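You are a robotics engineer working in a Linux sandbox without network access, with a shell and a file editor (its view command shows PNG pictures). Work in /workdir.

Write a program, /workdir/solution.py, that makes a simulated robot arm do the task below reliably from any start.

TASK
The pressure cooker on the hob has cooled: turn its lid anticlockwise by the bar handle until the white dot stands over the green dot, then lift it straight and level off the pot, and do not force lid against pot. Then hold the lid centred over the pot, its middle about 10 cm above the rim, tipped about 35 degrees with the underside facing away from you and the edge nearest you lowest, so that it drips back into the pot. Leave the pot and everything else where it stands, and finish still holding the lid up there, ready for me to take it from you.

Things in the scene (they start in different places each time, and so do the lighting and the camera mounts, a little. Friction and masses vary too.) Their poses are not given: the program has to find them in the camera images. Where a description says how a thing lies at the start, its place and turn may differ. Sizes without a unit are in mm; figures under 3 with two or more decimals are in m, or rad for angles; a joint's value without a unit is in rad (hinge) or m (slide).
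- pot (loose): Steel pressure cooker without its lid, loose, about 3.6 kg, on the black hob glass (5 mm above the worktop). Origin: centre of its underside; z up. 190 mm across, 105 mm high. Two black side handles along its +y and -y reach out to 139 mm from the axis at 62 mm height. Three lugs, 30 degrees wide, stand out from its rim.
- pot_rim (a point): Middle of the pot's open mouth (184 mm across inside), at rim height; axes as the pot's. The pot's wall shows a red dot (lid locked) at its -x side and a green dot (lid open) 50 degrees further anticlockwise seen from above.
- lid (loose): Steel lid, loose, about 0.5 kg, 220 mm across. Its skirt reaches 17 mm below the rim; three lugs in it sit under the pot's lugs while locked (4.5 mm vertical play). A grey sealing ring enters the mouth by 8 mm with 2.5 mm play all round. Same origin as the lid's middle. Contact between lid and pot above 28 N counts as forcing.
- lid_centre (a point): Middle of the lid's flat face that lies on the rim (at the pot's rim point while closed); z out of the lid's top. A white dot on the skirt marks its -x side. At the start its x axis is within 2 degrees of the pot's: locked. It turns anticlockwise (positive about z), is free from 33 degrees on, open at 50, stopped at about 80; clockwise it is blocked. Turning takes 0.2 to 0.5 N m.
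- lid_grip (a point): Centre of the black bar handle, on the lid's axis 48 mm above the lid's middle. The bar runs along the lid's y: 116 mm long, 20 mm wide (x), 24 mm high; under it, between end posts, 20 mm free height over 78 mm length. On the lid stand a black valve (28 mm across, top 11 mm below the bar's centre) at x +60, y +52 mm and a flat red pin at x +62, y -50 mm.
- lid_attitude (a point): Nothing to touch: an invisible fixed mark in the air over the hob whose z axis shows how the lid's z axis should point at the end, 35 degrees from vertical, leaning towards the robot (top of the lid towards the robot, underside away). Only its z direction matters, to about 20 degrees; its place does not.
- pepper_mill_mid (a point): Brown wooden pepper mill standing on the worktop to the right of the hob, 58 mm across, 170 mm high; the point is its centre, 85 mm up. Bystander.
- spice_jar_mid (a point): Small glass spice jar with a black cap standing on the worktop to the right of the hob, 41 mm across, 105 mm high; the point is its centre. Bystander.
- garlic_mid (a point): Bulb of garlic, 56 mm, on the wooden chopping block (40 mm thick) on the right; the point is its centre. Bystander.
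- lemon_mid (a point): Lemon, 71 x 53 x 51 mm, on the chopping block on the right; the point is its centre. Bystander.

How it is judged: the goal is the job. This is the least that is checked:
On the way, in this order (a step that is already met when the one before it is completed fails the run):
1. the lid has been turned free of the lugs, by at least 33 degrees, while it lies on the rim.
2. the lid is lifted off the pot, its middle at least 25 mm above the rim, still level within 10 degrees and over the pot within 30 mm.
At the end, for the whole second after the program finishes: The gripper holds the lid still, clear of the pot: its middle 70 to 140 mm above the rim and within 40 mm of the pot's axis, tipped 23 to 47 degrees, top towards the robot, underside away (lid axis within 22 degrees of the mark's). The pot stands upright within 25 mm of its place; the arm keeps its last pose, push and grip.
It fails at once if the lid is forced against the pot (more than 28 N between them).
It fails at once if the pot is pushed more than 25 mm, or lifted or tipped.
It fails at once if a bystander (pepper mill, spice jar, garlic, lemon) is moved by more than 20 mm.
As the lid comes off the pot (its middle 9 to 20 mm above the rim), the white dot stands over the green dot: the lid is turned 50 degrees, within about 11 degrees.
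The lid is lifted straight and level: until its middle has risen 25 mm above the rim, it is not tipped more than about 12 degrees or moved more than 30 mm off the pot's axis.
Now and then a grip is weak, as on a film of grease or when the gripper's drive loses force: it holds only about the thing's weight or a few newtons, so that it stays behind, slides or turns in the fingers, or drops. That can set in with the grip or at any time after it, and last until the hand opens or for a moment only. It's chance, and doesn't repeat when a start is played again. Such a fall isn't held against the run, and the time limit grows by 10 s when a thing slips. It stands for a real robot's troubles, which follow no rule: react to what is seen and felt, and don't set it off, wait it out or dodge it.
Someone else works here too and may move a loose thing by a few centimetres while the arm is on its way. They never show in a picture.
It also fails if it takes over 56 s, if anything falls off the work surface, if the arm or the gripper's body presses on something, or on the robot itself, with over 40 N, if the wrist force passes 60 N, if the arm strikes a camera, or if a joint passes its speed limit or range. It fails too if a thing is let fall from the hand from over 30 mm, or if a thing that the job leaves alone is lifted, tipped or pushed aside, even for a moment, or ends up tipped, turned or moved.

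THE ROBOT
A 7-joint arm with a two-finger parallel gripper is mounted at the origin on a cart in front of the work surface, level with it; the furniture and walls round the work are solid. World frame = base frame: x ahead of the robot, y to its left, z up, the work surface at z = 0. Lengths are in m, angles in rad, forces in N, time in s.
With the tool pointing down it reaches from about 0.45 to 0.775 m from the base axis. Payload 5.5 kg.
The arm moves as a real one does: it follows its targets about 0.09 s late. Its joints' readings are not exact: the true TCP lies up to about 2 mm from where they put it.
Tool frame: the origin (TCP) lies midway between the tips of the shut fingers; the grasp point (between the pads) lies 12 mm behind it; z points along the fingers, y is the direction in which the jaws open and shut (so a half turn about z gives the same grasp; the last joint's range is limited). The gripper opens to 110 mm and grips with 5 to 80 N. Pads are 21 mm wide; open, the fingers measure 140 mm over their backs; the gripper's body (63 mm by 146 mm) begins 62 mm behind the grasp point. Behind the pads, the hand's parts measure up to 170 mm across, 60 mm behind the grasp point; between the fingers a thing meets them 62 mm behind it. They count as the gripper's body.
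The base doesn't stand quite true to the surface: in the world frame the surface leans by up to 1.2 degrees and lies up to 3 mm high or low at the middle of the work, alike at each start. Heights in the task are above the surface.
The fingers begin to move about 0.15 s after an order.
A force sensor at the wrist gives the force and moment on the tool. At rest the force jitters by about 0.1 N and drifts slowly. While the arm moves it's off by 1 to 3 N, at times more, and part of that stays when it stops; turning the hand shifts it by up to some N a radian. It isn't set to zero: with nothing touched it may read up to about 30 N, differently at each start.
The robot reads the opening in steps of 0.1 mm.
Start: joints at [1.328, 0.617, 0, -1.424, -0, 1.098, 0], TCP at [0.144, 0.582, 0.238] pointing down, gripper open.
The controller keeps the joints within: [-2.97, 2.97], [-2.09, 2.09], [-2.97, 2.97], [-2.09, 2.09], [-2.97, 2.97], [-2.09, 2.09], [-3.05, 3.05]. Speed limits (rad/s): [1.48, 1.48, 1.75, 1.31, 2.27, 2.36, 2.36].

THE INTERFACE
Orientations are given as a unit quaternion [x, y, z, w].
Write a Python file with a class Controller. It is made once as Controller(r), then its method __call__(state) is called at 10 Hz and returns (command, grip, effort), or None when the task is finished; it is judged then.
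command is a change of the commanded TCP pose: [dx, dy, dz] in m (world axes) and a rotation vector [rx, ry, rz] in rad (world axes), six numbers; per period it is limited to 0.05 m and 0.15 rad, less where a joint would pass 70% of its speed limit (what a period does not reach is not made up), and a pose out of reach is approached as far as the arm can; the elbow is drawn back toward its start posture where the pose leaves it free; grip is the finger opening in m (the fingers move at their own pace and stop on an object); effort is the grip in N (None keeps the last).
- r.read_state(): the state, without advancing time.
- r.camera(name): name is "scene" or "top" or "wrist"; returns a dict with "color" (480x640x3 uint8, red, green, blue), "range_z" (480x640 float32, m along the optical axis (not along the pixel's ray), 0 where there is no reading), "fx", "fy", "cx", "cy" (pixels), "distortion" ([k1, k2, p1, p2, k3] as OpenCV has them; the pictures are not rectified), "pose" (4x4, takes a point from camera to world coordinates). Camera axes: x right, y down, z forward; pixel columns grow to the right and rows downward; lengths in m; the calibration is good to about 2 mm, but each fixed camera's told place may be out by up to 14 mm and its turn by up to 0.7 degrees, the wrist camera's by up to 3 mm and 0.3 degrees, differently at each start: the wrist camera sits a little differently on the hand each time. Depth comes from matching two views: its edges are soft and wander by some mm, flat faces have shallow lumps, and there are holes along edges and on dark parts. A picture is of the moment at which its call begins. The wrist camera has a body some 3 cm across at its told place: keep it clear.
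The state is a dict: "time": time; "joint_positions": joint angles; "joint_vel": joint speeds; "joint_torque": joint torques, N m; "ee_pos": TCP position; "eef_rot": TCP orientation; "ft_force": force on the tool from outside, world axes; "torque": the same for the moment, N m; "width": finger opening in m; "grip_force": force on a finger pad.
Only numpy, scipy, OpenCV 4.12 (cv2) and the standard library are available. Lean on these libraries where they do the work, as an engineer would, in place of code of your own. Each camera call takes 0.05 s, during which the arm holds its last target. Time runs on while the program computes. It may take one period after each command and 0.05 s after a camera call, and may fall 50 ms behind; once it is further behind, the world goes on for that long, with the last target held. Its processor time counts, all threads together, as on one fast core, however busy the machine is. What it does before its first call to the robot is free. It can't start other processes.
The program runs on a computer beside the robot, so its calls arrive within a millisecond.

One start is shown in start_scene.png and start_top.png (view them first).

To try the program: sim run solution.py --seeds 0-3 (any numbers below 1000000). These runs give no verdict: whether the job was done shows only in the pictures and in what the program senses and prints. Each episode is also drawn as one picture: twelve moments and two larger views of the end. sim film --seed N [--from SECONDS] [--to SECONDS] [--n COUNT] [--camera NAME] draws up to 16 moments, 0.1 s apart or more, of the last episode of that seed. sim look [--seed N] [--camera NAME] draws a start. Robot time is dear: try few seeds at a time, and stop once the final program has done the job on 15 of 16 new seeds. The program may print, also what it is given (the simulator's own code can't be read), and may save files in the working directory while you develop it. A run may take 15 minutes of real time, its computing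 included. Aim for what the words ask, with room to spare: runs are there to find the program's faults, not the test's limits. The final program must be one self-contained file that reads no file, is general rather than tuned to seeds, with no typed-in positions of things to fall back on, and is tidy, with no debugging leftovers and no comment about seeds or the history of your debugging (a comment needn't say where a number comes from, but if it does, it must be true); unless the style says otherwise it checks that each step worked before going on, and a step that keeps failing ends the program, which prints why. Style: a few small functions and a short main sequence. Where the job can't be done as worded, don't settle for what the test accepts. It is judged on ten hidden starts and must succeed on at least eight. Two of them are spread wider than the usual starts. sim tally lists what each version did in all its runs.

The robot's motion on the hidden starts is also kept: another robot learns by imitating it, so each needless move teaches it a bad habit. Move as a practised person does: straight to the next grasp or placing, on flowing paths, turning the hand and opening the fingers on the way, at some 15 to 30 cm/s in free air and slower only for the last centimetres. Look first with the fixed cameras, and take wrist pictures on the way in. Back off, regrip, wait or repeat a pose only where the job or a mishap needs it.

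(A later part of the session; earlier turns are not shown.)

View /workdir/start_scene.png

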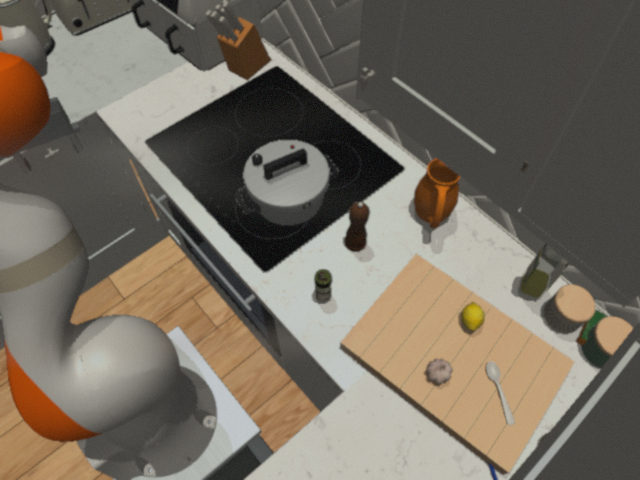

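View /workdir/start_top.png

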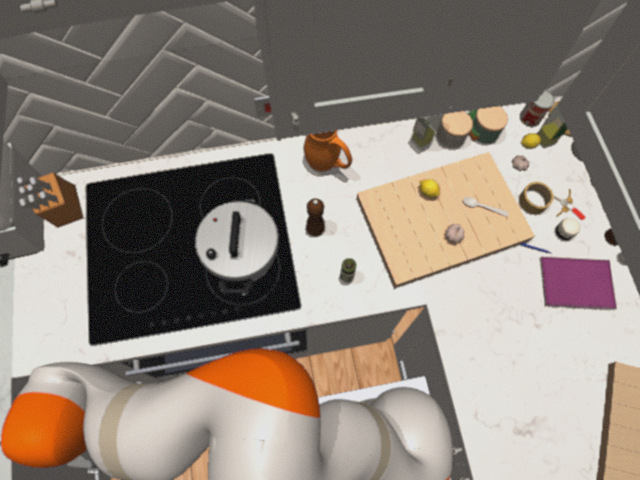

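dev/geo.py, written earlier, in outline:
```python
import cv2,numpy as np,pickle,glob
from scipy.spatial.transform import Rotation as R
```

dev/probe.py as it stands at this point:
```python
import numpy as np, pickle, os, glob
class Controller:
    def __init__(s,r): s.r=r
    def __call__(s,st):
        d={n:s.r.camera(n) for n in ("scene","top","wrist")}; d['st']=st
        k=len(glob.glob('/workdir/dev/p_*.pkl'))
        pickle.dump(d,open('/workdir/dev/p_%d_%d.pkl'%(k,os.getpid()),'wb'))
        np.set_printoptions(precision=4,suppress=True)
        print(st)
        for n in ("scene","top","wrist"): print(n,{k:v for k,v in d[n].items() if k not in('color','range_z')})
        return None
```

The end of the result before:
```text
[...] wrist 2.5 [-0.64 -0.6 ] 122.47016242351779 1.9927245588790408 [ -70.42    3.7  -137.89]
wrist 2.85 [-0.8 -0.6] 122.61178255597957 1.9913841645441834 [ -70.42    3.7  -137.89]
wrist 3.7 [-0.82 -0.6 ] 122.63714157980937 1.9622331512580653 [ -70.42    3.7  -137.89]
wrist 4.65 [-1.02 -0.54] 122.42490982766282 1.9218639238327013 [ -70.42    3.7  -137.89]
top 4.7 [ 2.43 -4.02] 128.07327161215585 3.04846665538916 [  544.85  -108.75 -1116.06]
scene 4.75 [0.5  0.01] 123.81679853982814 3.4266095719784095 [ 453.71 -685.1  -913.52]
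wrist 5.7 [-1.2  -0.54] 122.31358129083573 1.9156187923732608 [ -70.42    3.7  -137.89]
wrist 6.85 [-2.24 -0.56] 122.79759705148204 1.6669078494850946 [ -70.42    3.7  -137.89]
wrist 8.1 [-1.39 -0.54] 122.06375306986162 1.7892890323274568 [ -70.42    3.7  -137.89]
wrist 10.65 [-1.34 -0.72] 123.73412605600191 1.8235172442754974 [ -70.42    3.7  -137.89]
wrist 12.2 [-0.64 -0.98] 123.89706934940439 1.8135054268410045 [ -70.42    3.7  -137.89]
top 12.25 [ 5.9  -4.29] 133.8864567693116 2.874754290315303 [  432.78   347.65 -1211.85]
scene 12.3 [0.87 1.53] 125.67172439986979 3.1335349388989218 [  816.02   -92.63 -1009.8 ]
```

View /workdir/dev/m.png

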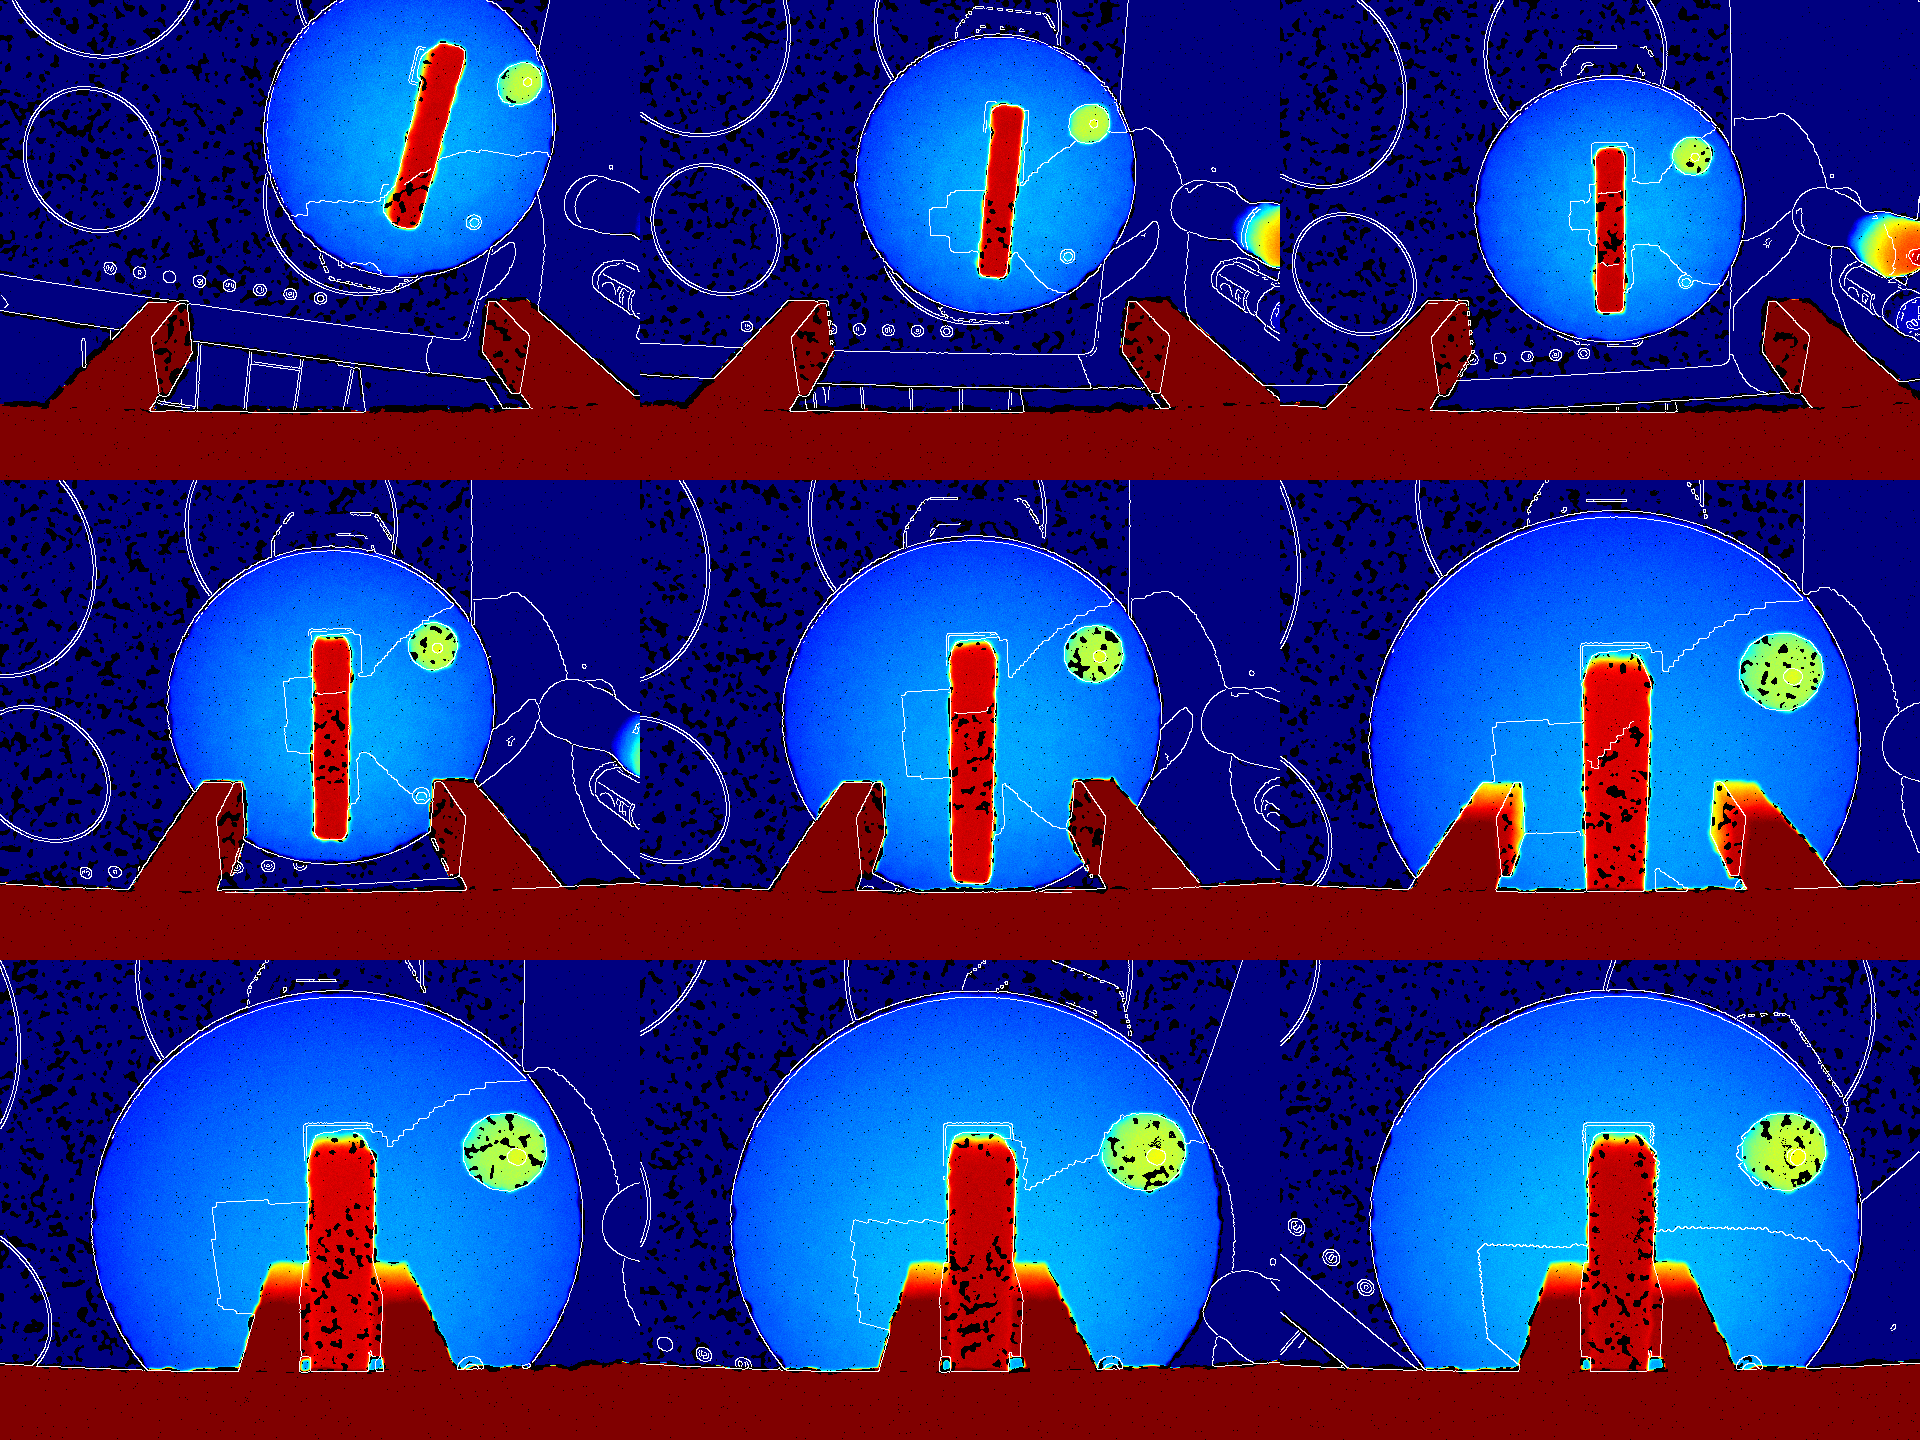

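```bash
cd /workdir; cat > dev/show3.py <<'E'
import cv2,numpy as np,pickle,sys
sys.path.insert(0,'dev')
from geo import cloud
from scipy.optimize import least_squares
from scipy.spatial.transform import Rotation as R
np.set_printoptions(precision=2,suppress=True,linewidth=200)
log,pics=pickle.load(open('dev/e0.pkl','rb'))
W=[(s,c) for n,s,c in pics if n=='wrist']
for s,c in W[3:9]:
    P=cloud(c)[c['range_z']>0]-[.6085,.2596,0]
    P[:,2]+=np.radians(.8)*P[:,0]+np.radians(.58)*P[:,1]
    r=np.linalg.norm(P[:,:2],axis=1)
    print(np.array([np.median(P[(abs(r-a)<.002)&(P[:,2]<.133)&(P[:,2]>.1),2])*1000 for a in np.r_[.016:.1:.008,.1:.111:.002]]))
    print(' bar',np.median(P[(r<.05)&(abs(P[:,2]-.168)<.008),2]),'hob',np.median(P[(r>.15)&(r<.25)&(P[:,1]>0)&(abs(P[:,2])<.02),2]))
# fingers in the tool frame
for s,c in (W[4],W[7],W[8]):
    Rt=R.from_quat(s['eef_rot']).as_matrix()
    P=(cloud(c)[c['range_z']>0]-s['ee_pos'])@Rt*1000
    for z in(-5,-12,-20,-30,-40):
      for sg in(1,-1):
        q=P[(abs(P[:,2]-z)<2)&(P[:,1]*sg>0)&(abs(P[:,1])>s['width']*500-4)&(abs(P[:,0])<25)]
        if len(q):print(s['width'],z,sg,len(q),np.percentile(q[:,0],[2,20,50,98]),np.percentile(q[:,1],[2,50,98]))
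    q=P[P[:,2]<-45];print(np.percentile(q,[1,50,99],axis=0))
E
python3 dev/show3.py
```

```text
[126.39 125.76 125.38 125.16 124.74 124.01 123.34 122.6  121.92 121.06 119.95 119.36 118.97 118.44 117.71 116.33 113.5 ]
 bar 0.16972858426182785 hob 0.00607175708034534
[126.08 125.67 125.34 125.08 124.63 124.05 123.37 122.62 122.   121.09 120.02 119.44 119.   118.35 117.47 115.88 113.45]
 bar 0.16984839912816732 hob 0.00648335630363138
[125.58 125.29 125.03 124.73 124.29 123.72 122.98 122.3  121.6  120.73 119.6  119.04 118.65 118.07 116.96 114.53 111.95]
 bar 0.16944296931195213 hob 0.006253743695702474
[125.49 125.09 124.74 124.55 124.02 123.47 122.78 122.02 121.3  120.43 119.39 118.82 118.42 117.84 116.46 113.11 110.14]
 bar 0.16921702189757032 hob 0.006019725928376831
[125.34 124.7  124.44 124.16 123.71 123.16 122.39 121.72 121.01 120.08 119.02 118.5  118.13 117.56 115.6  111.37 109.03]
 bar 0.16906495613053896 hob 0.005658061983350057
[125.22 124.88 124.59 124.32 123.8  123.21 122.42 121.75 121.08 120.14 119.11 118.56 118.19 117.62 116.59 113.1  110.31]
 bar 0.169139559711245 hob 0.0056389091835420384
0.109991 -5 1 181 [-10.66  -9.92  -5.27  15.17] [53.39 54.29 68.6 ]
0.109991 -5 -1 232 [-10.32  -9.46  -5.46  11.25] [-72.66 -55.99 -55.04]
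0.109991 -12 1 411 [-10.95 -10.25  -9.02  12.17] [52.98 54.61 68.75]
0.109991 -12 -1 436 [-10.62  -9.89  -8.95  10.11] [-72.61 -56.66 -55.04]
0.109991 -20 1 495 [-10.53  -9.96  -8.46  15.82] [52.48 54.11 69.95]
0.109991 -20 -1 447 [-10.53  -9.96  -8.71  14.74] [-70.73 -56.19 -54.88]
0.109991 -30 1 958 [-10.9   -9.79  -3.96   9.5 ] [52.89 56.09 68.58]
0.109991 -30 -1 939 [-10.82  -9.83  -4.34   9.28] [-69.31 -58.73 -55.41]
0.109991 -40 1 667 [-10.69  -9.99  -6.46   6.97] [55.18 56.34 70.08]
0.109991 -40 -1 740 [-10.73 -10.25  -7.24   6.13] [-73.7  -59.26 -57.97]
[[-24.82 -65.21 -94.72]
 [-23.62   4.31 -86.7 ]
 [ -3.46  63.5  -46.45]]
0.069958 -5 1 184 [-10.04  -9.64  -7.06  18.78] [33.25 36.26 64.53]
0.069958 -5 -1 248 [-10.4   -9.97  -7.64  20.76] [-73.   -38.06 -35.54]
0.069958 -12 1 363 [-10.51 -10.04  -9.53  18.2 ] [33.16 36.37 54.86]
0.069958 -12 -1 394 [-10.91 -10.39  -8.21  17.93] [-61.28 -37.16 -35.35]
0.069958 -20 1 386 [-10.51 -10.11  -9.48  17.49] [32.98 36.22 57.74]
0.069958 -20 -1 409 [-10.8  -10.15  -9.2   21.49] [-59.92 -39.21 -35.21]
0.069958 -30 1 875 [-11.02 -10.25  -5.34   8.84] [33.36 36.13 50.01]
0.069958 -30 -1 865 [-10.74  -9.96  -4.09   9.93] [-52.63 -38.91 -36.01]
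0.069958 -40 1 524 [-10.62 -10.    -9.2    6.11] [35.81 37.52 53.99]
0.069958 -40 -1 588 [-10.92 -10.43  -8.2    5.02] [-54.5  -39.44 -38.29]
[[-24.82 -48.39 -94.81]
 [-23.62   4.04 -86.69]
 [ -4.73  55.9  -46.65]]
0.019817 -5 1 127 [-15.2  -10.16  -9.46  10.87] [ 9.69 16.26 30.47]
0.019817 -5 -1 109 [-16.87  -9.87  -9.27  11.56] [-36.32 -20.99 -13.51]
0.019817 -12 1 229 [-22.17 -10.39 -10.01  18.76] [ 8.8  15.76 31.  ]
0.019817 -12 -1 210 [-20.   -10.27 -10.    23.08] [-32.62 -18.52 -12.12]
0.019817 -20 1 331 [-23.64 -10.82 -10.14  21.44] [ 7.81 14.1  27.45]
0.019817 -20 -1 315 [-23.01 -10.83 -10.27  22.86] [-42.92 -16.29 -10.47]
0.019817 -30 1 628 [-10.68 -10.14  -8.29  12.96] [ 8.55 11.   23.34]
0.019817 -30 -1 695 [-10.81  -9.95  -6.17  13.45] [-26.43 -13.95 -10.84]
0.019817 -40 1 376 [-10.85 -10.46 -10.04   7.1 ] [10.96 16.7  27.82]
0.019817 -40 -1 408 [-11.02 -10.51  -9.98   6.28] [-35.96 -17.89 -13.85]
[[-24.82 -47.28 -94.75]
 [-23.63   3.91 -86.85]
 [ -7.87  56.08 -46.84]]
```

```bash
cd /workdir; cat > solution.py <<'E'
"""Open the pressure cooker and hold its lid tipped over the pot.

Poses are 4x4 matrices in the world frame.  A lid pose has its origin at the lid's
middle, z out of its top and y along the bar handle.
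"""
from functools import lru_cache

import cv2
import numpy as np
from numpy.linalg import inv, norm
from scipy.optimize import least_squares
from scipy.spatial.transform import Rotation

DT = 0.1
UP = np.array([0.0, 0.0, 1.0])

# The lid; heights are above its middle.
LID_RADIUS = 0.110
CROWN, DOME = 0.016, 0.62        # the top lies at CROWN - DOME * r^2
EDGE = CROWN - DOME * LID_RADIUS ** 2
BAR_WIDTH, BAR_TOP = 0.020, 0.060
RIM_HEIGHT = 0.110               # above the worktop

# The job.
OPEN_ANGLE = np.radians(50)
TIP_ANGLE = np.radians(35)
HOLD_HEIGHT = 0.100
LEVEL_LIFT = 0.035               # the lid goes straight up this far before it is tipped
ATTEMPTS = 5

# The hand.
GRASP = np.array([[0, 1, 0, 0], [1, 0, 0, 0], [0, 0, -1, 0.033], [0, 0, 0, 1.0]])  # TCP in the lid's frame
PAD_HALF_WIDTH = 0.0105
OPENING, FIRM, LIGHT = 0.065, 60.0, 8.0
SPEED, ACCEL, BRAKE = 0.28, 0.8, 0.35
LEVER = 0.25                     # m of travel that count as much as a radian of turn
HOVER = 0.12
FORCE_LIMIT = 18.0


class Mishap(Exception):
    """A step did not work."""


# ---------------------------------------------------------------- geometry

def pose(position, rotation):
    out = np.eye(4)
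    out[:3, :3], out[:3, 3] = rotation, position
    return out


def moved(start, shift=(0, 0, 0), turn=(0, 0, 0)):
    """`start` shifted, and turned about its own origin, in world axes."""
    return pose(start[:3, 3] + shift, Rotation.from_rotvec(turn).as_matrix() @ start[:3, :3])


def difference(start, end):
    """The shift and the turn that take `start` to `end`."""
    return end[:3, 3] - start[:3, 3], Rotation.from_matrix(end[:3, :3] @ start[:3, :3].T).as_rotvec()


def close(a, b, metres, degrees):
    shift, turn = difference(a, b)
    return norm(shift) < metres and norm(turn) < np.radians(degrees)


def local(frame, points):
    return (points - frame[:3, 3]) @ frame[:3, :3]


def swing(a, b):
    """The shortest turn from unit vector a to unit vector b."""
    axis = np.cross(a, b)
    return axis * np.arctan2(norm(axis), a @ b) / max(norm(axis), 1e-12)


def ease(u):
    u = np.clip(u, 0.0, 1.0)
    return u * u * (3 - 2 * u)


# ---------------------------------------------------------------- vision

@lru_cache(maxsize=None)
def pixel_rays(fx, fy, cx, cy, distortion):
    """Rays of unit depth through every second pixel."""
    pixels = np.dstack(np.meshgrid(np.arange(0.0, 640, 2), np.arange(0.0, 480, 2)))
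    matrix = np.array([[fx, 0, cx], [0, fy, cy], [0, 0, 1]])
    flat = cv2.undistortPoints(pixels.reshape(-1, 1, 2), matrix, np.array(distortion))
    return np.dstack([flat.reshape(240, 320, 2), np.ones((240, 320))])


class View:
    """A depth picture as world points; `seen` leaves out the holes and the gripper."""

    def __init__(self, picture, hand, correction=(0, 0, 0)):
        rays = pixel_rays(*(picture[k] for k in ("fx", "fy", "cx", "cy")), tuple(picture["distortion"]))
        depth = picture["range_z"][::2, ::2]
        self.eye = picture["pose"][:3, 3] + hand[:3, :3] @ correction
        self.rays = rays @ picture["pose"][:3, :3].T
        self.points = self.eye + self.rays * depth[..., None]
        x, y, z = np.moveaxis(local(hand, self.points), -1, 0)
        self.gripper = (depth > 0) & (abs(y) < 0.09) & (z < 0.003) & (abs(x) < np.where(z < -0.05, 0.05, 0.018))
        self.seen = (depth > 0) & ~self.gripper


def camera_correction(view, hand, opening):
    """Error of the wrist camera's told place in tool axes, from where it sees the open fingers."""
    x, y, z = local(hand, view.points[view.gripper]).T
    beside = abs(y) - opening / 2
    tips = (z > -0.024) & (z < -0.006)
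    pads = [y[tips & (side * y > 0) & (abs(x) < 0.006) & (abs(beside) < 0.005)] for side in (1, -1)]
    fronts = x[tips & (x < -0.005) & (beside > 0.004) & (beside < 0.011)]
    if min(map(len, [fronts, *pads])) < 5:
        return np.zeros(3)
    return np.array([-PAD_HALF_WIDTH - np.median(fronts), -np.mean([np.median(p) for p in pads]), 0.0])


def spot_lid(view):
    """Rough pose of the closed lid: the best lid-sized disc at its height, bar towards the robot."""
    cell, reach = 0.01, 1.0
    points = view.points[view.seen & (abs(view.points[..., 2] - RIM_HEIGHT - CROWN) < 0.02)]
    edges = np.arange(-reach, reach + cell / 2, cell)
    filled = np.float32(np.histogram2d(points[:, 0], points[:, 1], [edges, edges])[0] > 0)
    radius = np.hypot(*np.mgrid[-14:15, -14:15]) * cell
    kernel = np.float32(np.where(radius < LID_RADIUS, 1, -1) * (radius < 0.14))
    best = np.unravel_index(cv2.filter2D(filled, -1, kernel).argmax(), filled.shape)
    x, y = edges[list(best)] + cell / 2
    return moved(pose([x, y, RIM_HEIGHT], np.eye(3)), turn=UP * np.arctan2(x, -y))


def largest_plane(points):
    """A point and the upward normal of the plane that holds the most points (RANSAC)."""
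    rng = np.random.default_rng(0)
    points = points[rng.integers(len(points), size=1200)]
    a, b, c = points[:450].reshape(3, -1, 3)
    normals = np.cross(b - a, c - a)
    normals /= norm(normals, axis=1, keepdims=True) + 1e-12
    inliers = (abs(points @ normals.T - (a * normals).sum(1)) < 0.005) & (abs(normals[:, 2]) > 0.3)
    best = inliers.sum(0).argmax()
    if not inliers[:, best].any():
        return None
    return points[inliers[:, best]].mean(0), normals[best] * np.sign(normals[best, 2])


def fit_outline(view, lid, region):
    """Centre, in the lid's frame, of the circle along which the lid's top drops away."""
    height = (view.points - lid[:3, 3]) @ lid[:3, 2] - EDGE
    top = np.uint8(region & (height > -0.008) & (height < 0.014))
    _, labels, stats, _ = cv2.connectedComponentsWithStats(top)
    top = np.uint8(np.isin(labels, 1 + np.flatnonzero(stats[1:, 4] > 0.2 * top.sum())))
    below, grow = np.uint8(view.seen & (height <= -0.008)), np.ones((3, 3), np.uint8)
    rays = view.rays[cv2.dilate(top, grow) & cv2.dilate(below, grow) > 0] @ lid[:3, :3]
    if len(rays) < 60:
        return None
    eye = local(lid, view.eye)
    outline = eye[:2] + rays[:, :2] * (EDGE - eye[2]) / rays[:, 2:]
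    rough = least_squares(lambda c: norm(outline - c, axis=1) - LID_RADIUS, [0, 0],
                          loss="soft_l1", f_scale=0.003, max_nfev=20)
    fine = least_squares(lambda c: norm(outline - c[:2], axis=1) - c[2], [*rough.x, LID_RADIUS],
                         loss="cauchy", f_scale=0.002, max_nfev=10)
    fits = abs(fine.x[2] - LID_RADIUS) < 0.008 and np.mean(abs(fine.fun) < 0.005) > 0.5
    return np.r_[fine.x[:2], 0.0] if fits else None


def fit_dome(points, lid):
    """The lid's pose with height and tilt fitted to its domed top."""
    x, y, z = local(lid, points).T
    gap = z - CROWN + DOME * (x * x + y * y)
    use = (np.hypot(x, y) < LID_RADIUS - 0.008) & (abs(gap) < 0.012)
    terms, gap, plane = np.c_[x, y, np.ones_like(x)][use], gap[use], np.zeros(3)
    for scale in (0.005, 0.002, 0.001, 0.001):
        weight = (1 + ((gap - terms @ plane) / scale) ** 2) ** -0.5
        plane = np.linalg.lstsq(terms * weight[:, None], gap * weight, rcond=None)[0]
    return moved(lid, lid[:3, 2] * plane[2], lid[:3, :3] @ [plane[1], -plane[0], 0])


def fit_lid(view, guess, within=0.2):
    """The lid's pose near `guess`, its y axis the same way along the bar; None if it is not seen."""
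    height = view.points[..., 2]
    region = view.seen & (height > 0.02) & (height < 0.35)
    region &= norm(view.points[..., :2] - guess[:2, 3], axis=-1) < within
    points = view.points[region]
    plane = largest_plane(points) if len(points) > 300 else None
    if plane is None:
        return None
    points = points[::1 + len(points) // 8000]
    middle, normal = plane
    lid = moved(pose(middle - normal * (CROWN + EDGE) / 2, guess[:3, :3]), turn=swing(guess[:3, 2], normal))
    for _ in range(2):
        centre = fit_outline(view, lid, region)
        if centre is None:
            return None
        lid = fit_dome(points, moved(lid, lid[:3, :3] @ centre))
    bar = local(lid, view.points[region])
    bar = bar[(abs(bar[:, 2] - BAR_TOP) < 0.012) & (norm(bar[:, :2], axis=1) < 0.055), :2]
    if len(bar) < 20:
        return None
    along = np.linalg.eigh(bar.T @ bar)[1][:, 1]
    along *= np.copysign(1, along[1])
    return moved(lid, turn=lid[:3, 2] * np.arctan2(-along[0], along[1]))


# ---------------------------------------------------------------- the robot

class Controller:
    """Each step of the job is a generator that yields one command per period."""

    def __init__(self, r):
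        self.robot = r
        self.steps = self.job()
        self.state = None
        self.target = None              # commanded TCP pose
        self.velocity = np.zeros(6)     # of the target, turns weighted by LEVER
        self.opening, self.effort = OPENING, FIRM
        self.correction = np.zeros(3)   # of the wrist camera's place
        self.zero_force = np.zeros(3)
        self.lid = None                 # where the lid was last seen
        self.held = None                # the lid's pose in the hand when it was gripped
        self.rim = None                 # the lid's pose when shut and locked
        self.lifted_from = None

    def __call__(self, state):
        self.state = state
        command = next(self.steps, None)
        return None if command is None else (command, self.opening, self.effort)

    def job(self):
        self.target = self.hand()
        self.correction = camera_correction(self.view("wrist"), self.hand(), self.state["width"])
        for attempt in range(ATTEMPTS):
            try:
                if attempt:
                    yield from self.let_go()
                yield from self.search()
                yield from self.reach()
                yield from self.grip()
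                yield from self.unlock()
                yield from self.lift_and_tip()
                yield from self.confirm()
                return
            except Mishap as why:
                print(f"{self.state['time']:.1f} s: {why}")
        print(f"Giving up: the job failed {ATTEMPTS} times, for the reasons above.")

    # -- sensing

    def hand(self):
        return pose(self.state["ee_pos"], Rotation.from_quat(self.state["eef_rot"]).as_matrix())

    def force(self):
        return self.state["ft_force"] - self.zero_force

    def view(self, camera):
        self.state = self.robot.read_state()
        return View(self.robot.camera(camera), self.hand(), self.correction * (camera == "wrist"))

    def look(self, camera="wrist", within=0.2):
        """Update the lid's pose from a picture; returns whether the lid was seen."""
        view = self.view(camera)
        lid = fit_lid(view, spot_lid(view) if self.lid is None else self.lid, within)
        if lid is not None:
            self.lid = lid
        return lid is not None

    def in_hand(self):
        return inv(self.hand()) @ self.lid

    def seated(self):
        """Whether the lid lies flat on the rim."""
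        return (abs(local(self.rim, self.lid[:3, 3])[2]) < 0.005
                and norm(swing(self.lid[:3, 2], self.rim[:3, 2])) < np.radians(3))

    def check_grip(self, by_eye):
        width, squeeze = self.state["width"], self.state["grip_force"]
        if abs(width - BAR_WIDTH) > 0.002 or squeeze < FIRM / 2:
            raise Mishap(f"the grip does not hold (opening {width * 1000:.1f} mm, {squeeze:.0f} N)")
        if norm(self.force()) > FORCE_LIMIT:
            raise Mishap(f"the lid resists with {norm(self.force()):.0f} N")
        if by_eye and self.look() and not close(self.in_hand(), self.held, 0.005, 6):
            raise Mishap("the lid has slipped in the fingers")

    # -- moving

    def send(self, target):
        shift, turn = difference(self.target, target)
        self.target, self.velocity = target, np.r_[shift, turn * LEVER] / DT
        return np.r_[shift, turn]

    def pause(self, periods):
        for _ in range(periods):
            yield self.send(self.target)

    def glide(self, goal, speed=SPEED):
        """One period's move towards `goal`, speeding up and braking smoothly."""
        shift, turn = difference(self.target, goal)
        distance = max(norm(shift), norm(turn) * LEVER, 1e-9)
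        speed = min(speed, distance / DT, np.sqrt(2 * BRAKE * distance + (BRAKE * DT / 2) ** 2) - BRAKE * DT / 2)
        change = np.r_[shift, turn * LEVER] * speed / distance - self.velocity
        step = (self.velocity + change * min(1, ACCEL * DT / max(norm(change), 1e-9))) * DT
        return self.send(moved(self.target, step[:3], step[3:] / LEVER))

    def give_way(self, on_rim):
        """A small shift that eases the force between lid and pot; `on_rim` keeps the lid resting lightly."""
        force = self.force()
        excess = force - np.clip(force, [-2.5, -2.5, -3.0], [2.5, 2.5, 1.0])
        return np.clip(excess * [4e-5, 4e-5, 2e-5 * on_rim], -0.0006, 0.0006)

    # -- steps

    def search(self):
        """Find the lid: with the fixed cameras at first, with any camera after a mishap."""
        cameras = ("top", "scene") if self.rim is None else ("wrist", "scene", "top")
        if any(self.look(camera, 0.2 if self.rim is None else 0.3) for camera in cameras):
            return
        if self.rim is not None:
            level = moved(self.target, turn=swing(self.target[:3, 2], -UP))
            above = pose(self.rim[:3, 3] + 0.22 * UP, level[:3, :3])
            while not close(self.target, above, 0.001, 1):
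                yield self.glide(above)
            if any(self.look(camera, 0.35) for camera in cameras):
                return
        raise Mishap("the lid is not to be seen with its handle up")

    def reach(self):
        """Bring the open fingers down round the bar, following it with the wrist camera."""
        outward = self.lid[:2, 3] / norm(self.lid[:2, 3])
        if self.lid[:2, 1] @ outward > np.cos(np.radians(30)):   # the last joint would near its stop
            self.lid = moved(self.lid, turn=np.pi * self.lid[:3, 2])
        self.zero_force, last_look, last_seen = self.state["ft_force"], -9, -99
        for period in range(100):
            goal = self.lid @ GRASP
            x, y, depth = local(goal, self.target[:3, 3])
            if np.hypot(x, y) < 0.13 and period - last_look >= 3:
                last_look = period
                if self.look():
                    last_seen, goal = period, self.lid @ GRASP
                    x, y, depth = local(goal, self.target[:3, 3])
            if period - last_seen < 4 and close(self.target, goal, 0.0007, 1):
                if close(self.hand(), goal, 0.004, 3):
                    return
                if norm(self.velocity) < 0.005:
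                    self.target = self.hand()   # the arm did not make the whole of the commanded move
            if depth < -0.06:
                self.zero_force = self.state["ft_force"]
            elif norm(self.force()) > 10:
                yield self.send(moved(self.target, 0.02 * UP))
                raise Mishap("the fingers touched something on the way down")
            # The hand stays the higher, the further it is from being lined up with the bar.
            miss = np.hypot(x, y) + 0.05 * norm(difference(self.target, goal)[1])
            height = np.clip(1.8 * (miss - 0.003), 0.05 * (period - last_seen > 6), HOVER)
            yield self.glide(moved(goal, height * self.lid[:3, 2]))
        raise Mishap("the hand did not get to the handle")

    def grip(self):
        if self.rim is None:
            self.rim = self.lid
        self.opening, self.effort = 0.0, FIRM
        yield from self.pause(1)
        self.zero_force = self.state["ft_force"]
        yield from self.pause(3)
        self.look()
        self.held = self.in_hand()
        self.check_grip(by_eye=False)
        if not close(self.held, inv(GRASP), 0.008, 8):
            raise Mishap("the handle sits askew in the fingers")

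    def unlock(self):
        """Turn a lid that lies on the rim about its own axis to the open mark."""
        if not self.seated():
            return
        self.rim = pose(self.lid[:3, 3], self.rim[:3, :3])
        start, angle = self.target @ self.held, self.angle_to_open()
        periods = int(4 + 12 * abs(angle)) if abs(angle) > np.radians(3) else 0
        shift = np.zeros(3)
        for period in range(1, periods + 1):
            shift += self.give_way(on_rim=True)
            yield self.send(moved(start, shift, self.rim[:3, 2] * angle * ease(period / periods)) @ inv(self.held))
            self.check_grip(by_eye=False)
        if not self.look() or abs(self.angle_to_open()) > np.radians(4):
            raise Mishap("the lid has not turned to the open mark")

    def angle_to_open(self):
        x, y, _ = self.rim[:3, :3].T @ self.lid[:3, 1]
        return (OPEN_ANGLE - np.arctan2(-x, y) + np.pi / 2) % np.pi - np.pi / 2

    def drip_pose(self):
        """Over the pot, the top leaning towards the robot: midway between straight back and at its base."""
        bearing = np.arctan2(self.rim[1, 3], self.rim[0, 3]) / 2
        axis = np.cos(TIP_ANGLE) * UP - np.sin(TIP_ANGLE) * np.array([np.cos(bearing), np.sin(bearing), 0])
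        tipped = moved(self.lid, turn=swing(self.lid[:3, 2], axis))
        return pose(self.rim[:3, 3] + HOLD_HEIGHT * self.rim[:3, 2], tipped[:3, :3])

    def lift_and_tip(self):
        """Lift the lid straight and, once it is clear of the pot, tip it as it rises on."""
        start = self.lifted_from = self.target @ self.held
        axis = self.rim[:3, 2]
        travel, turn = difference(start, self.drip_pose())
        rise = (travel @ axis) * axis
        clear = min(LEVEL_LIFT + LID_RADIUS * norm(np.cross(start[:3, 2], axis)), HOLD_HEIGHT - 0.005)
        rise_time = 1.0 + 5 * norm(rise)
        tip_time = max(0.6 + 1.2 * norm(turn), 7 * norm(travel - rise))
        shift, tipped, period = np.zeros(3), 0.0, 0
        while tipped < 1 or period * DT < rise_time:
            period += 1
            lid = moved(start, rise * ease(period * DT / rise_time))
            if local(self.rim, lid[:3, 3])[2] > clear:
                tipped += DT / tip_time
            else:
                shift += self.give_way(on_rim=False)
            done = ease(tipped)
            yield self.send(moved(lid, done * (travel - rise) + (1 - done) * shift, done * turn) @ inv(self.held))
            self.check_grip(by_eye=period % 4 == 0)

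    def confirm(self):
        """Make sure that the lid is where it should be and stays still in the fingers."""
        sightings = []
        for _ in range(2):
            yield from self.pause(2)
            self.check_grip(by_eye=False)
            if not self.look():
                raise Mishap("the lid is not to be seen in the hand")
            sightings.append(self.in_hand())
        if not close(*sightings, 0.0015, 1.5) or not close(self.lid, self.drip_pose(), 0.015, 7):
            raise Mishap("the lid does not stay in place in the fingers")
        height = local(self.rim, self.lid[:3, 3])[2]
        print(f"Holding the lid {height * 1000:.0f} mm above the rim, "
              f"tipped {np.degrees(np.arccos(self.lid[2, 2])):.0f} degrees.")

    def let_go(self):
        """Open the hand after a mishap, first putting back a lid that still hangs in it."""
        if self.lifted_from is not None:
            yield from self.put_back()
        self.opening, self.effort, self.lifted_from = OPENING, FIRM, None
        yield from self.pause(4)

    def put_back(self):
        """Lower the lid to where it was lifted from, the last bit with a grip light enough to give."""
        for period in range(60):
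            if self.state["width"] < BAR_WIDTH / 2:
                return
            if period % 2 == 0 and self.look():
                self.held = self.in_hand()
            shift, turn = difference(self.target @ self.held, self.lifted_from)
            if norm((self.held @ GRASP)[:3, 3]) > 0.04 or shift[2] > -0.002:
                return
            tilt = norm(np.cross(turn, UP))
            height = min(0.06, 2 * max(0, norm(shift[:2]) + LID_RADIUS * tilt - 0.004))
            low = shift[2] > -0.025
            if low:
                self.effort = LIGHT
                if self.force()[2] > 3:
                    return
            goal = moved(self.lifted_from, height * UP) @ inv(self.held)
            yield self.glide(goal, np.clip(-3 * shift[2], 0.03, 0.15))
E
cat > dev/t1.py <<'E'
import sys,pickle,time,numpy as np
sys.path.insert(0,'.')
from solution import *
np.set_printoptions(precision=2,suppress=True,linewidth=200)
log,pics=pickle.load(open('dev/e0.pkl','rb'))
H=lambda s:pose(s['ee_pos'],Rotation.from_quat(s['eef_rot']).as_matrix())
d=pickle.load(open(__import__('glob').glob('dev/p_0*')[0],'rb'))
corr=camera_correction(View(d['wrist'],H(d['st'])),H(d['st']),d['st']['width']);print(corr*1000)
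g=None
for n,s,c in pics:
    t=time.process_time()
    v=View(c,H(s),corr*(n=='wrist'))
    if g is None or s['time']<.1:g=spot_lid(v);print(g[:3,3])
    l=fit_lid(v,g);t=time.process_time()-t
    if l is None:print(n,s['time'],None);continue
    g=l
    sh,tu=difference(inv(GRASP),inv(H(s))@l)
    print(n,round(s['time'],2),l[:3,3]*1000,np.degrees(l[:2,2]),np.degrees(np.arctan2(l[1,1],l[0,1])).round(2),'inhand',sh*1000,np.degrees(tu),round(t,3))
E
OMP_NUM_THREADS=1 OPENBLAS_NUM_THREADS=1 python3 dev/t1.py
```

```text
[-0.22  1.21  0.  ]
[0.62 0.26 0.11]
top 0.0 None
[0.6  0.27 0.11]
scene 0.05 None
wrist 1.8 [600.49 268.07 109.69] [-0.13  1.32] 175.35 inhand [ -99.17 -214.08  130.07] [ 1.37  0.21 35.51] 0.023
wrist 2.15 [603.45 263.88 109.7 ] [0.26 0.75] 176.01 inhand [ -93.01 -125.51  139.45] [ 0.74  0.38 22.83] 0.025
wrist 2.5 [604.95 262.18 109.7 ] [0.4  0.69] 176.22 inhand [-62.43 -58.64 147.5 ] [ 0.69  0.45 12.29] 0.023
wrist 2.85 [605.38 261.49 109.89] [0.43 0.64] 176.65 inhand [-26.51 -19.04 153.24] [0.65 0.43 4.21] 0.025
wrist 3.7 [605.76 260.82 109.9 ] [0.46 0.58] 176.16 inhand [  1.52   0.66 157.09] [ 0.61  0.42 -0.27] 0.024
wrist 4.65 [606.64 260.81 109.53] [0.57 0.57] 175.98 inhand [ 2.08  1.01 97.46] [0.61 0.52 0.18] 0.025
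top 4.7 None
scene 4.75 [597.31 256.75 110.31] [-1.11 -0.92] 173.26 inhand [11.13 -3.68 96.69] [-1.02 -1.02  2.9 ] 0.021
wrist 5.7 [606.49 260.65 109.3 ] [0.54 0.57] 175.9 inhand [ 2.23  0.84 57.69] [0.6  0.5  0.26] 0.025
wrist 6.85 [607.04 260.7  108.97] [0.7  0.57] 176.34 inhand [1.68 0.91 0.58] [ 0.61  0.66 -0.18] 0.028
wrist 8.1 [606.76 259.33 109.  ] [0.58 0.47] 176.43 inhand [ 1.88 -0.43  0.63] [ 0.5   0.55 -0.27] 0.028
wrist 10.65 [606.48 258.96 110.65] [0.5  0.35] -165.49 inhand [ 2.1  -0.11  0.65] [ 0.21  0.54 -0.19] 0.028
wrist 12.2 [607.23 259.05 110.83] [0.14 0.3 ] -133.75 inhand [1.86 0.15 0.61] [ 0.13  0.36 -0.07] 0.029
top 12.25 None
scene 12.3 [599.23 255.28 112.52] [-1.95 -2.3 ] -124.21 inhand [10.12  3.31 -1.08] [ 0.09 -2.97 -9.6 ] 0.023
wrist 13.05 [607.2  258.26 129.12] [0.27 0.56] -133.59 inhand [ 1.86 -0.02  0.63] [ 0.21  0.56 -0.25] 0.028
wrist 13.9 [607.08 258.1  160.21] [0.26 0.56] -133.64 inhand [ 2.1  -0.    0.62] [ 0.21  0.56 -0.2 ] 0.03
wrist 15.95 [605.75 257.8  210.52] [-31.95  -5.94] -129.09 inhand [2.18 0.11 0.59] [0.2  0.61 0.46] 0.029
top 16.0 None
scene 16.05 [605.66 253.69 210.77] [-31.33  -8.06] -141.01 inhand [ 4.96 -2.84 -0.13] [-1.78 -0.3  11.6 ] 0.021
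```

```bash
cd /workdir; sed -i '/print/d;/for n in ("scene","top","wrist"):$/d' dev/probe.py; sim run dev/probe.py --seeds 1-10 | tail -3; cat > dev/t2.py <<'E'
import sys,pickle,time,glob,numpy as np
sys.path.insert(0,'.')
import solution as S
from solution import *
np.set_printoptions(precision=2,suppress=True,linewidth=200)
H=lambda s:pose(s['ee_pos'],Rotation.from_quat(s['eef_rot']).as_matrix())
ls=S.least_squares
def spy(*a,**k):
    r=ls(*a,**k)
    if len(r.x)==3 and len(sys.argv)>1:print('     ',r.x*1000,len(r.fun),np.mean(abs(r.fun)<.005).round(2))
    return r
S.least_squares=spy
for f in sorted(glob.glob('dev/p_*')):
    d=pickle.load(open(f,'rb'));s=d['st']
    print(f,camera_correction(View(d['wrist'],H(s)),H(s),s['width'])*1000)
    for n in('top','scene'):
        v=View(d[n],H(s));g=spot_lid(v);l=fit_lid(v,g)
        print('  ',n,g[:2,3],None if l is None else (l[:3,3]*1000,np.degrees(l[:2,2]),np.degrees(np.arctan2(l[1,1],l[0,1])).round(1)))
E
python3 dev/t2.py v
```

```text
seed 10: ran (1.45 s)
  peaks (forces smoothed over 0.04 s; joint_speed as a share of its limit): {'wrist_N': 0.03, 'joint_speed': 0.0}
10 run
dev/p_0_859.pkl [-0.22  1.21  0.  ]
      [ -0.15  -7.95 101.95] 313 0.58
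   top [0.62 0.26] None
      [  0.41 -22.13 105.87] 255 0.59
      [ -0.58   1.43 104.76] 269 0.61
   scene [0.6  0.27] (array([597.26, 259.01, 110.08]), array([-0.2 ,  0.44]), np.float64(174.1))
dev/p_10_1232.pkl [-0.75 -1.53  0.  ]
      [ -6.34  -8.76 103.68] 320 0.59
      [  0.73   1.11 103.18] 331 0.59
   top [0.54 0.26] (array([537.43, 257.09, 105.05]), array([-0.59, -1.34]), np.float64(-90.1))
      [  4.84 -13.9  101.81] 304 0.61
   scene [0.55 0.27] None
dev/p_1_1169.pkl [1.46 0.43 0.  ]
      [ -1.74  -2.66 102.93] 319 0.62
      [  0.95   1.31 103.68] 307 0.62
   top [0.56 0.3 ] (array([551.29, 295.31, 114.45]), array([0.62, 1.29]), np.float64(171.4))
      [  5.11 -16.54 105.59] 307 0.58
      [ -0.6   -0.22 105.88] 303 0.6
   scene [0.56 0.31] (array([555.85, 303.84,  94.11]), array([-0.52, -0.57]), np.float64(176.5))
dev/p_2_1167.pkl [-1.25  0.77  0.  ]
      [ -7.8   -5.15 105.4 ] 292 0.63
      [  0.54  -0.85 105.21] 301 0.59
   top [0.56 0.34] (array([554.39, 332.66, 110.72]), array([ 0.88, -0.35]), np.float64(-121.2))
      [ 12.18 -11.94  99.56] 295 0.62
   scene [0.54 0.35] None
dev/p_3_1165.pkl [-0.64 -1.64  0.  ]
      [ -4.72  -6.71 105.36] 293 0.61
      [  0.22   0.81 104.73] 295 0.64
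   top [0.55 0.29] (array([549.04, 287.45, 103.39]), array([ 1.38, -0.15]), np.float64(-136.3))
      [ 13.22  -8.75 105.63] 298 0.63
      [  0.17   1.01 105.3 ] 299 0.65
   scene [0.57 0.28] (array([564.67, 268.78, 104.61]), array([ 0.69, -1.49]), np.float64(-128.3))
dev/p_4_1168.pkl [1.59 0.52 0.  ]
      [ -4.23  -9.   103.31] 332 0.6
      [  0.12  -0.4  103.6 ] 322 0.61
   top [0.57 0.32] (array([562.64, 322.23,  97.66]), array([0.24, 0.62]), np.float64(-120.3))
      [  5.29 -17.64 101.97] 298 0.59
   scene [0.57 0.33] None
dev/p_5_1197.pkl [2.92 1.02 0.  ]
      [ -7.99  -6.63 101.22] 308 0.66
   top [0.54 0.34] None
      [  9.47  -9.29 103.56] 291 0.64
      [  0.21   0.78 103.03] 298 0.62
   scene [0.55 0.33] (array([540.83, 326.38, 108.81]), array([ 0.68, -0.63]), np.float64(-105.1))
dev/p_6_1200.pkl [0.68 1.12 0.  ]
      [ -3.18  -6.99 102.95] 317 0.62
      [  0.2   -0.07 102.88] 313 0.61
   top [0.53 0.28] (array([525.8 , 269.78, 107.74]), array([-0.05,  0.53]), np.float64(-106.0))
      [  1.09 -11.21 105.55] 284 0.63
      [  0.12   0.41 105.19] 283 0.63
   scene [0.54 0.28] (array([533.74, 275.43, 109.21]), array([ 0.07, -0.91]), np.float64(-102.4))
dev/p_7_1203.pkl [ 1.08 -0.55  0.  ]
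      [ -0.78 -12.46 103.97] 333 0.66
      [  0.09   0.17 103.8 ] 332 0.67
   top [0.5  0.42] (array([493.16, 415.43, 108.7 ]), array([-0.08, -0.24]), np.float64(-86.8))
      [  6.86 -17.77 103.63] 282 0.63
      [ -0.29   0.39 103.33] 280 0.62
   scene [0.49 0.42] (array([481.68, 408.31, 108.67]), array([ 0.2 , -0.15]), np.float64(-83.3))
dev/p_8_1206.pkl [ 0.15 -0.55  0.  ]
      [ -2.87 -13.74 101.81] 320 0.66
   top [0.51 0.28] None
      [  0.48 -12.76 104.89] 295 0.65
      [  0.42  -0.01 105.08] 295 0.64
   scene [0.53 0.27] (array([520.27, 266.05, 108.1 ]), array([-1.31,  1.12]), np.float64(-98.0))
dev/p_9_1229.pkl [1.08 1.46 0.  ]
      [ -4.62  -9.36 101.67] 315 0.61
   top [0.61 0.29] None
      [  6.49 -16.12 102.59] 301 0.64
      [  2.1   -0.53 103.52] 301 0.64
   scene [0.59 0.29] (array([582.24, 279.13, 119.62]), array([-0.8 , -0.71]), np.float64(-152.6))
```

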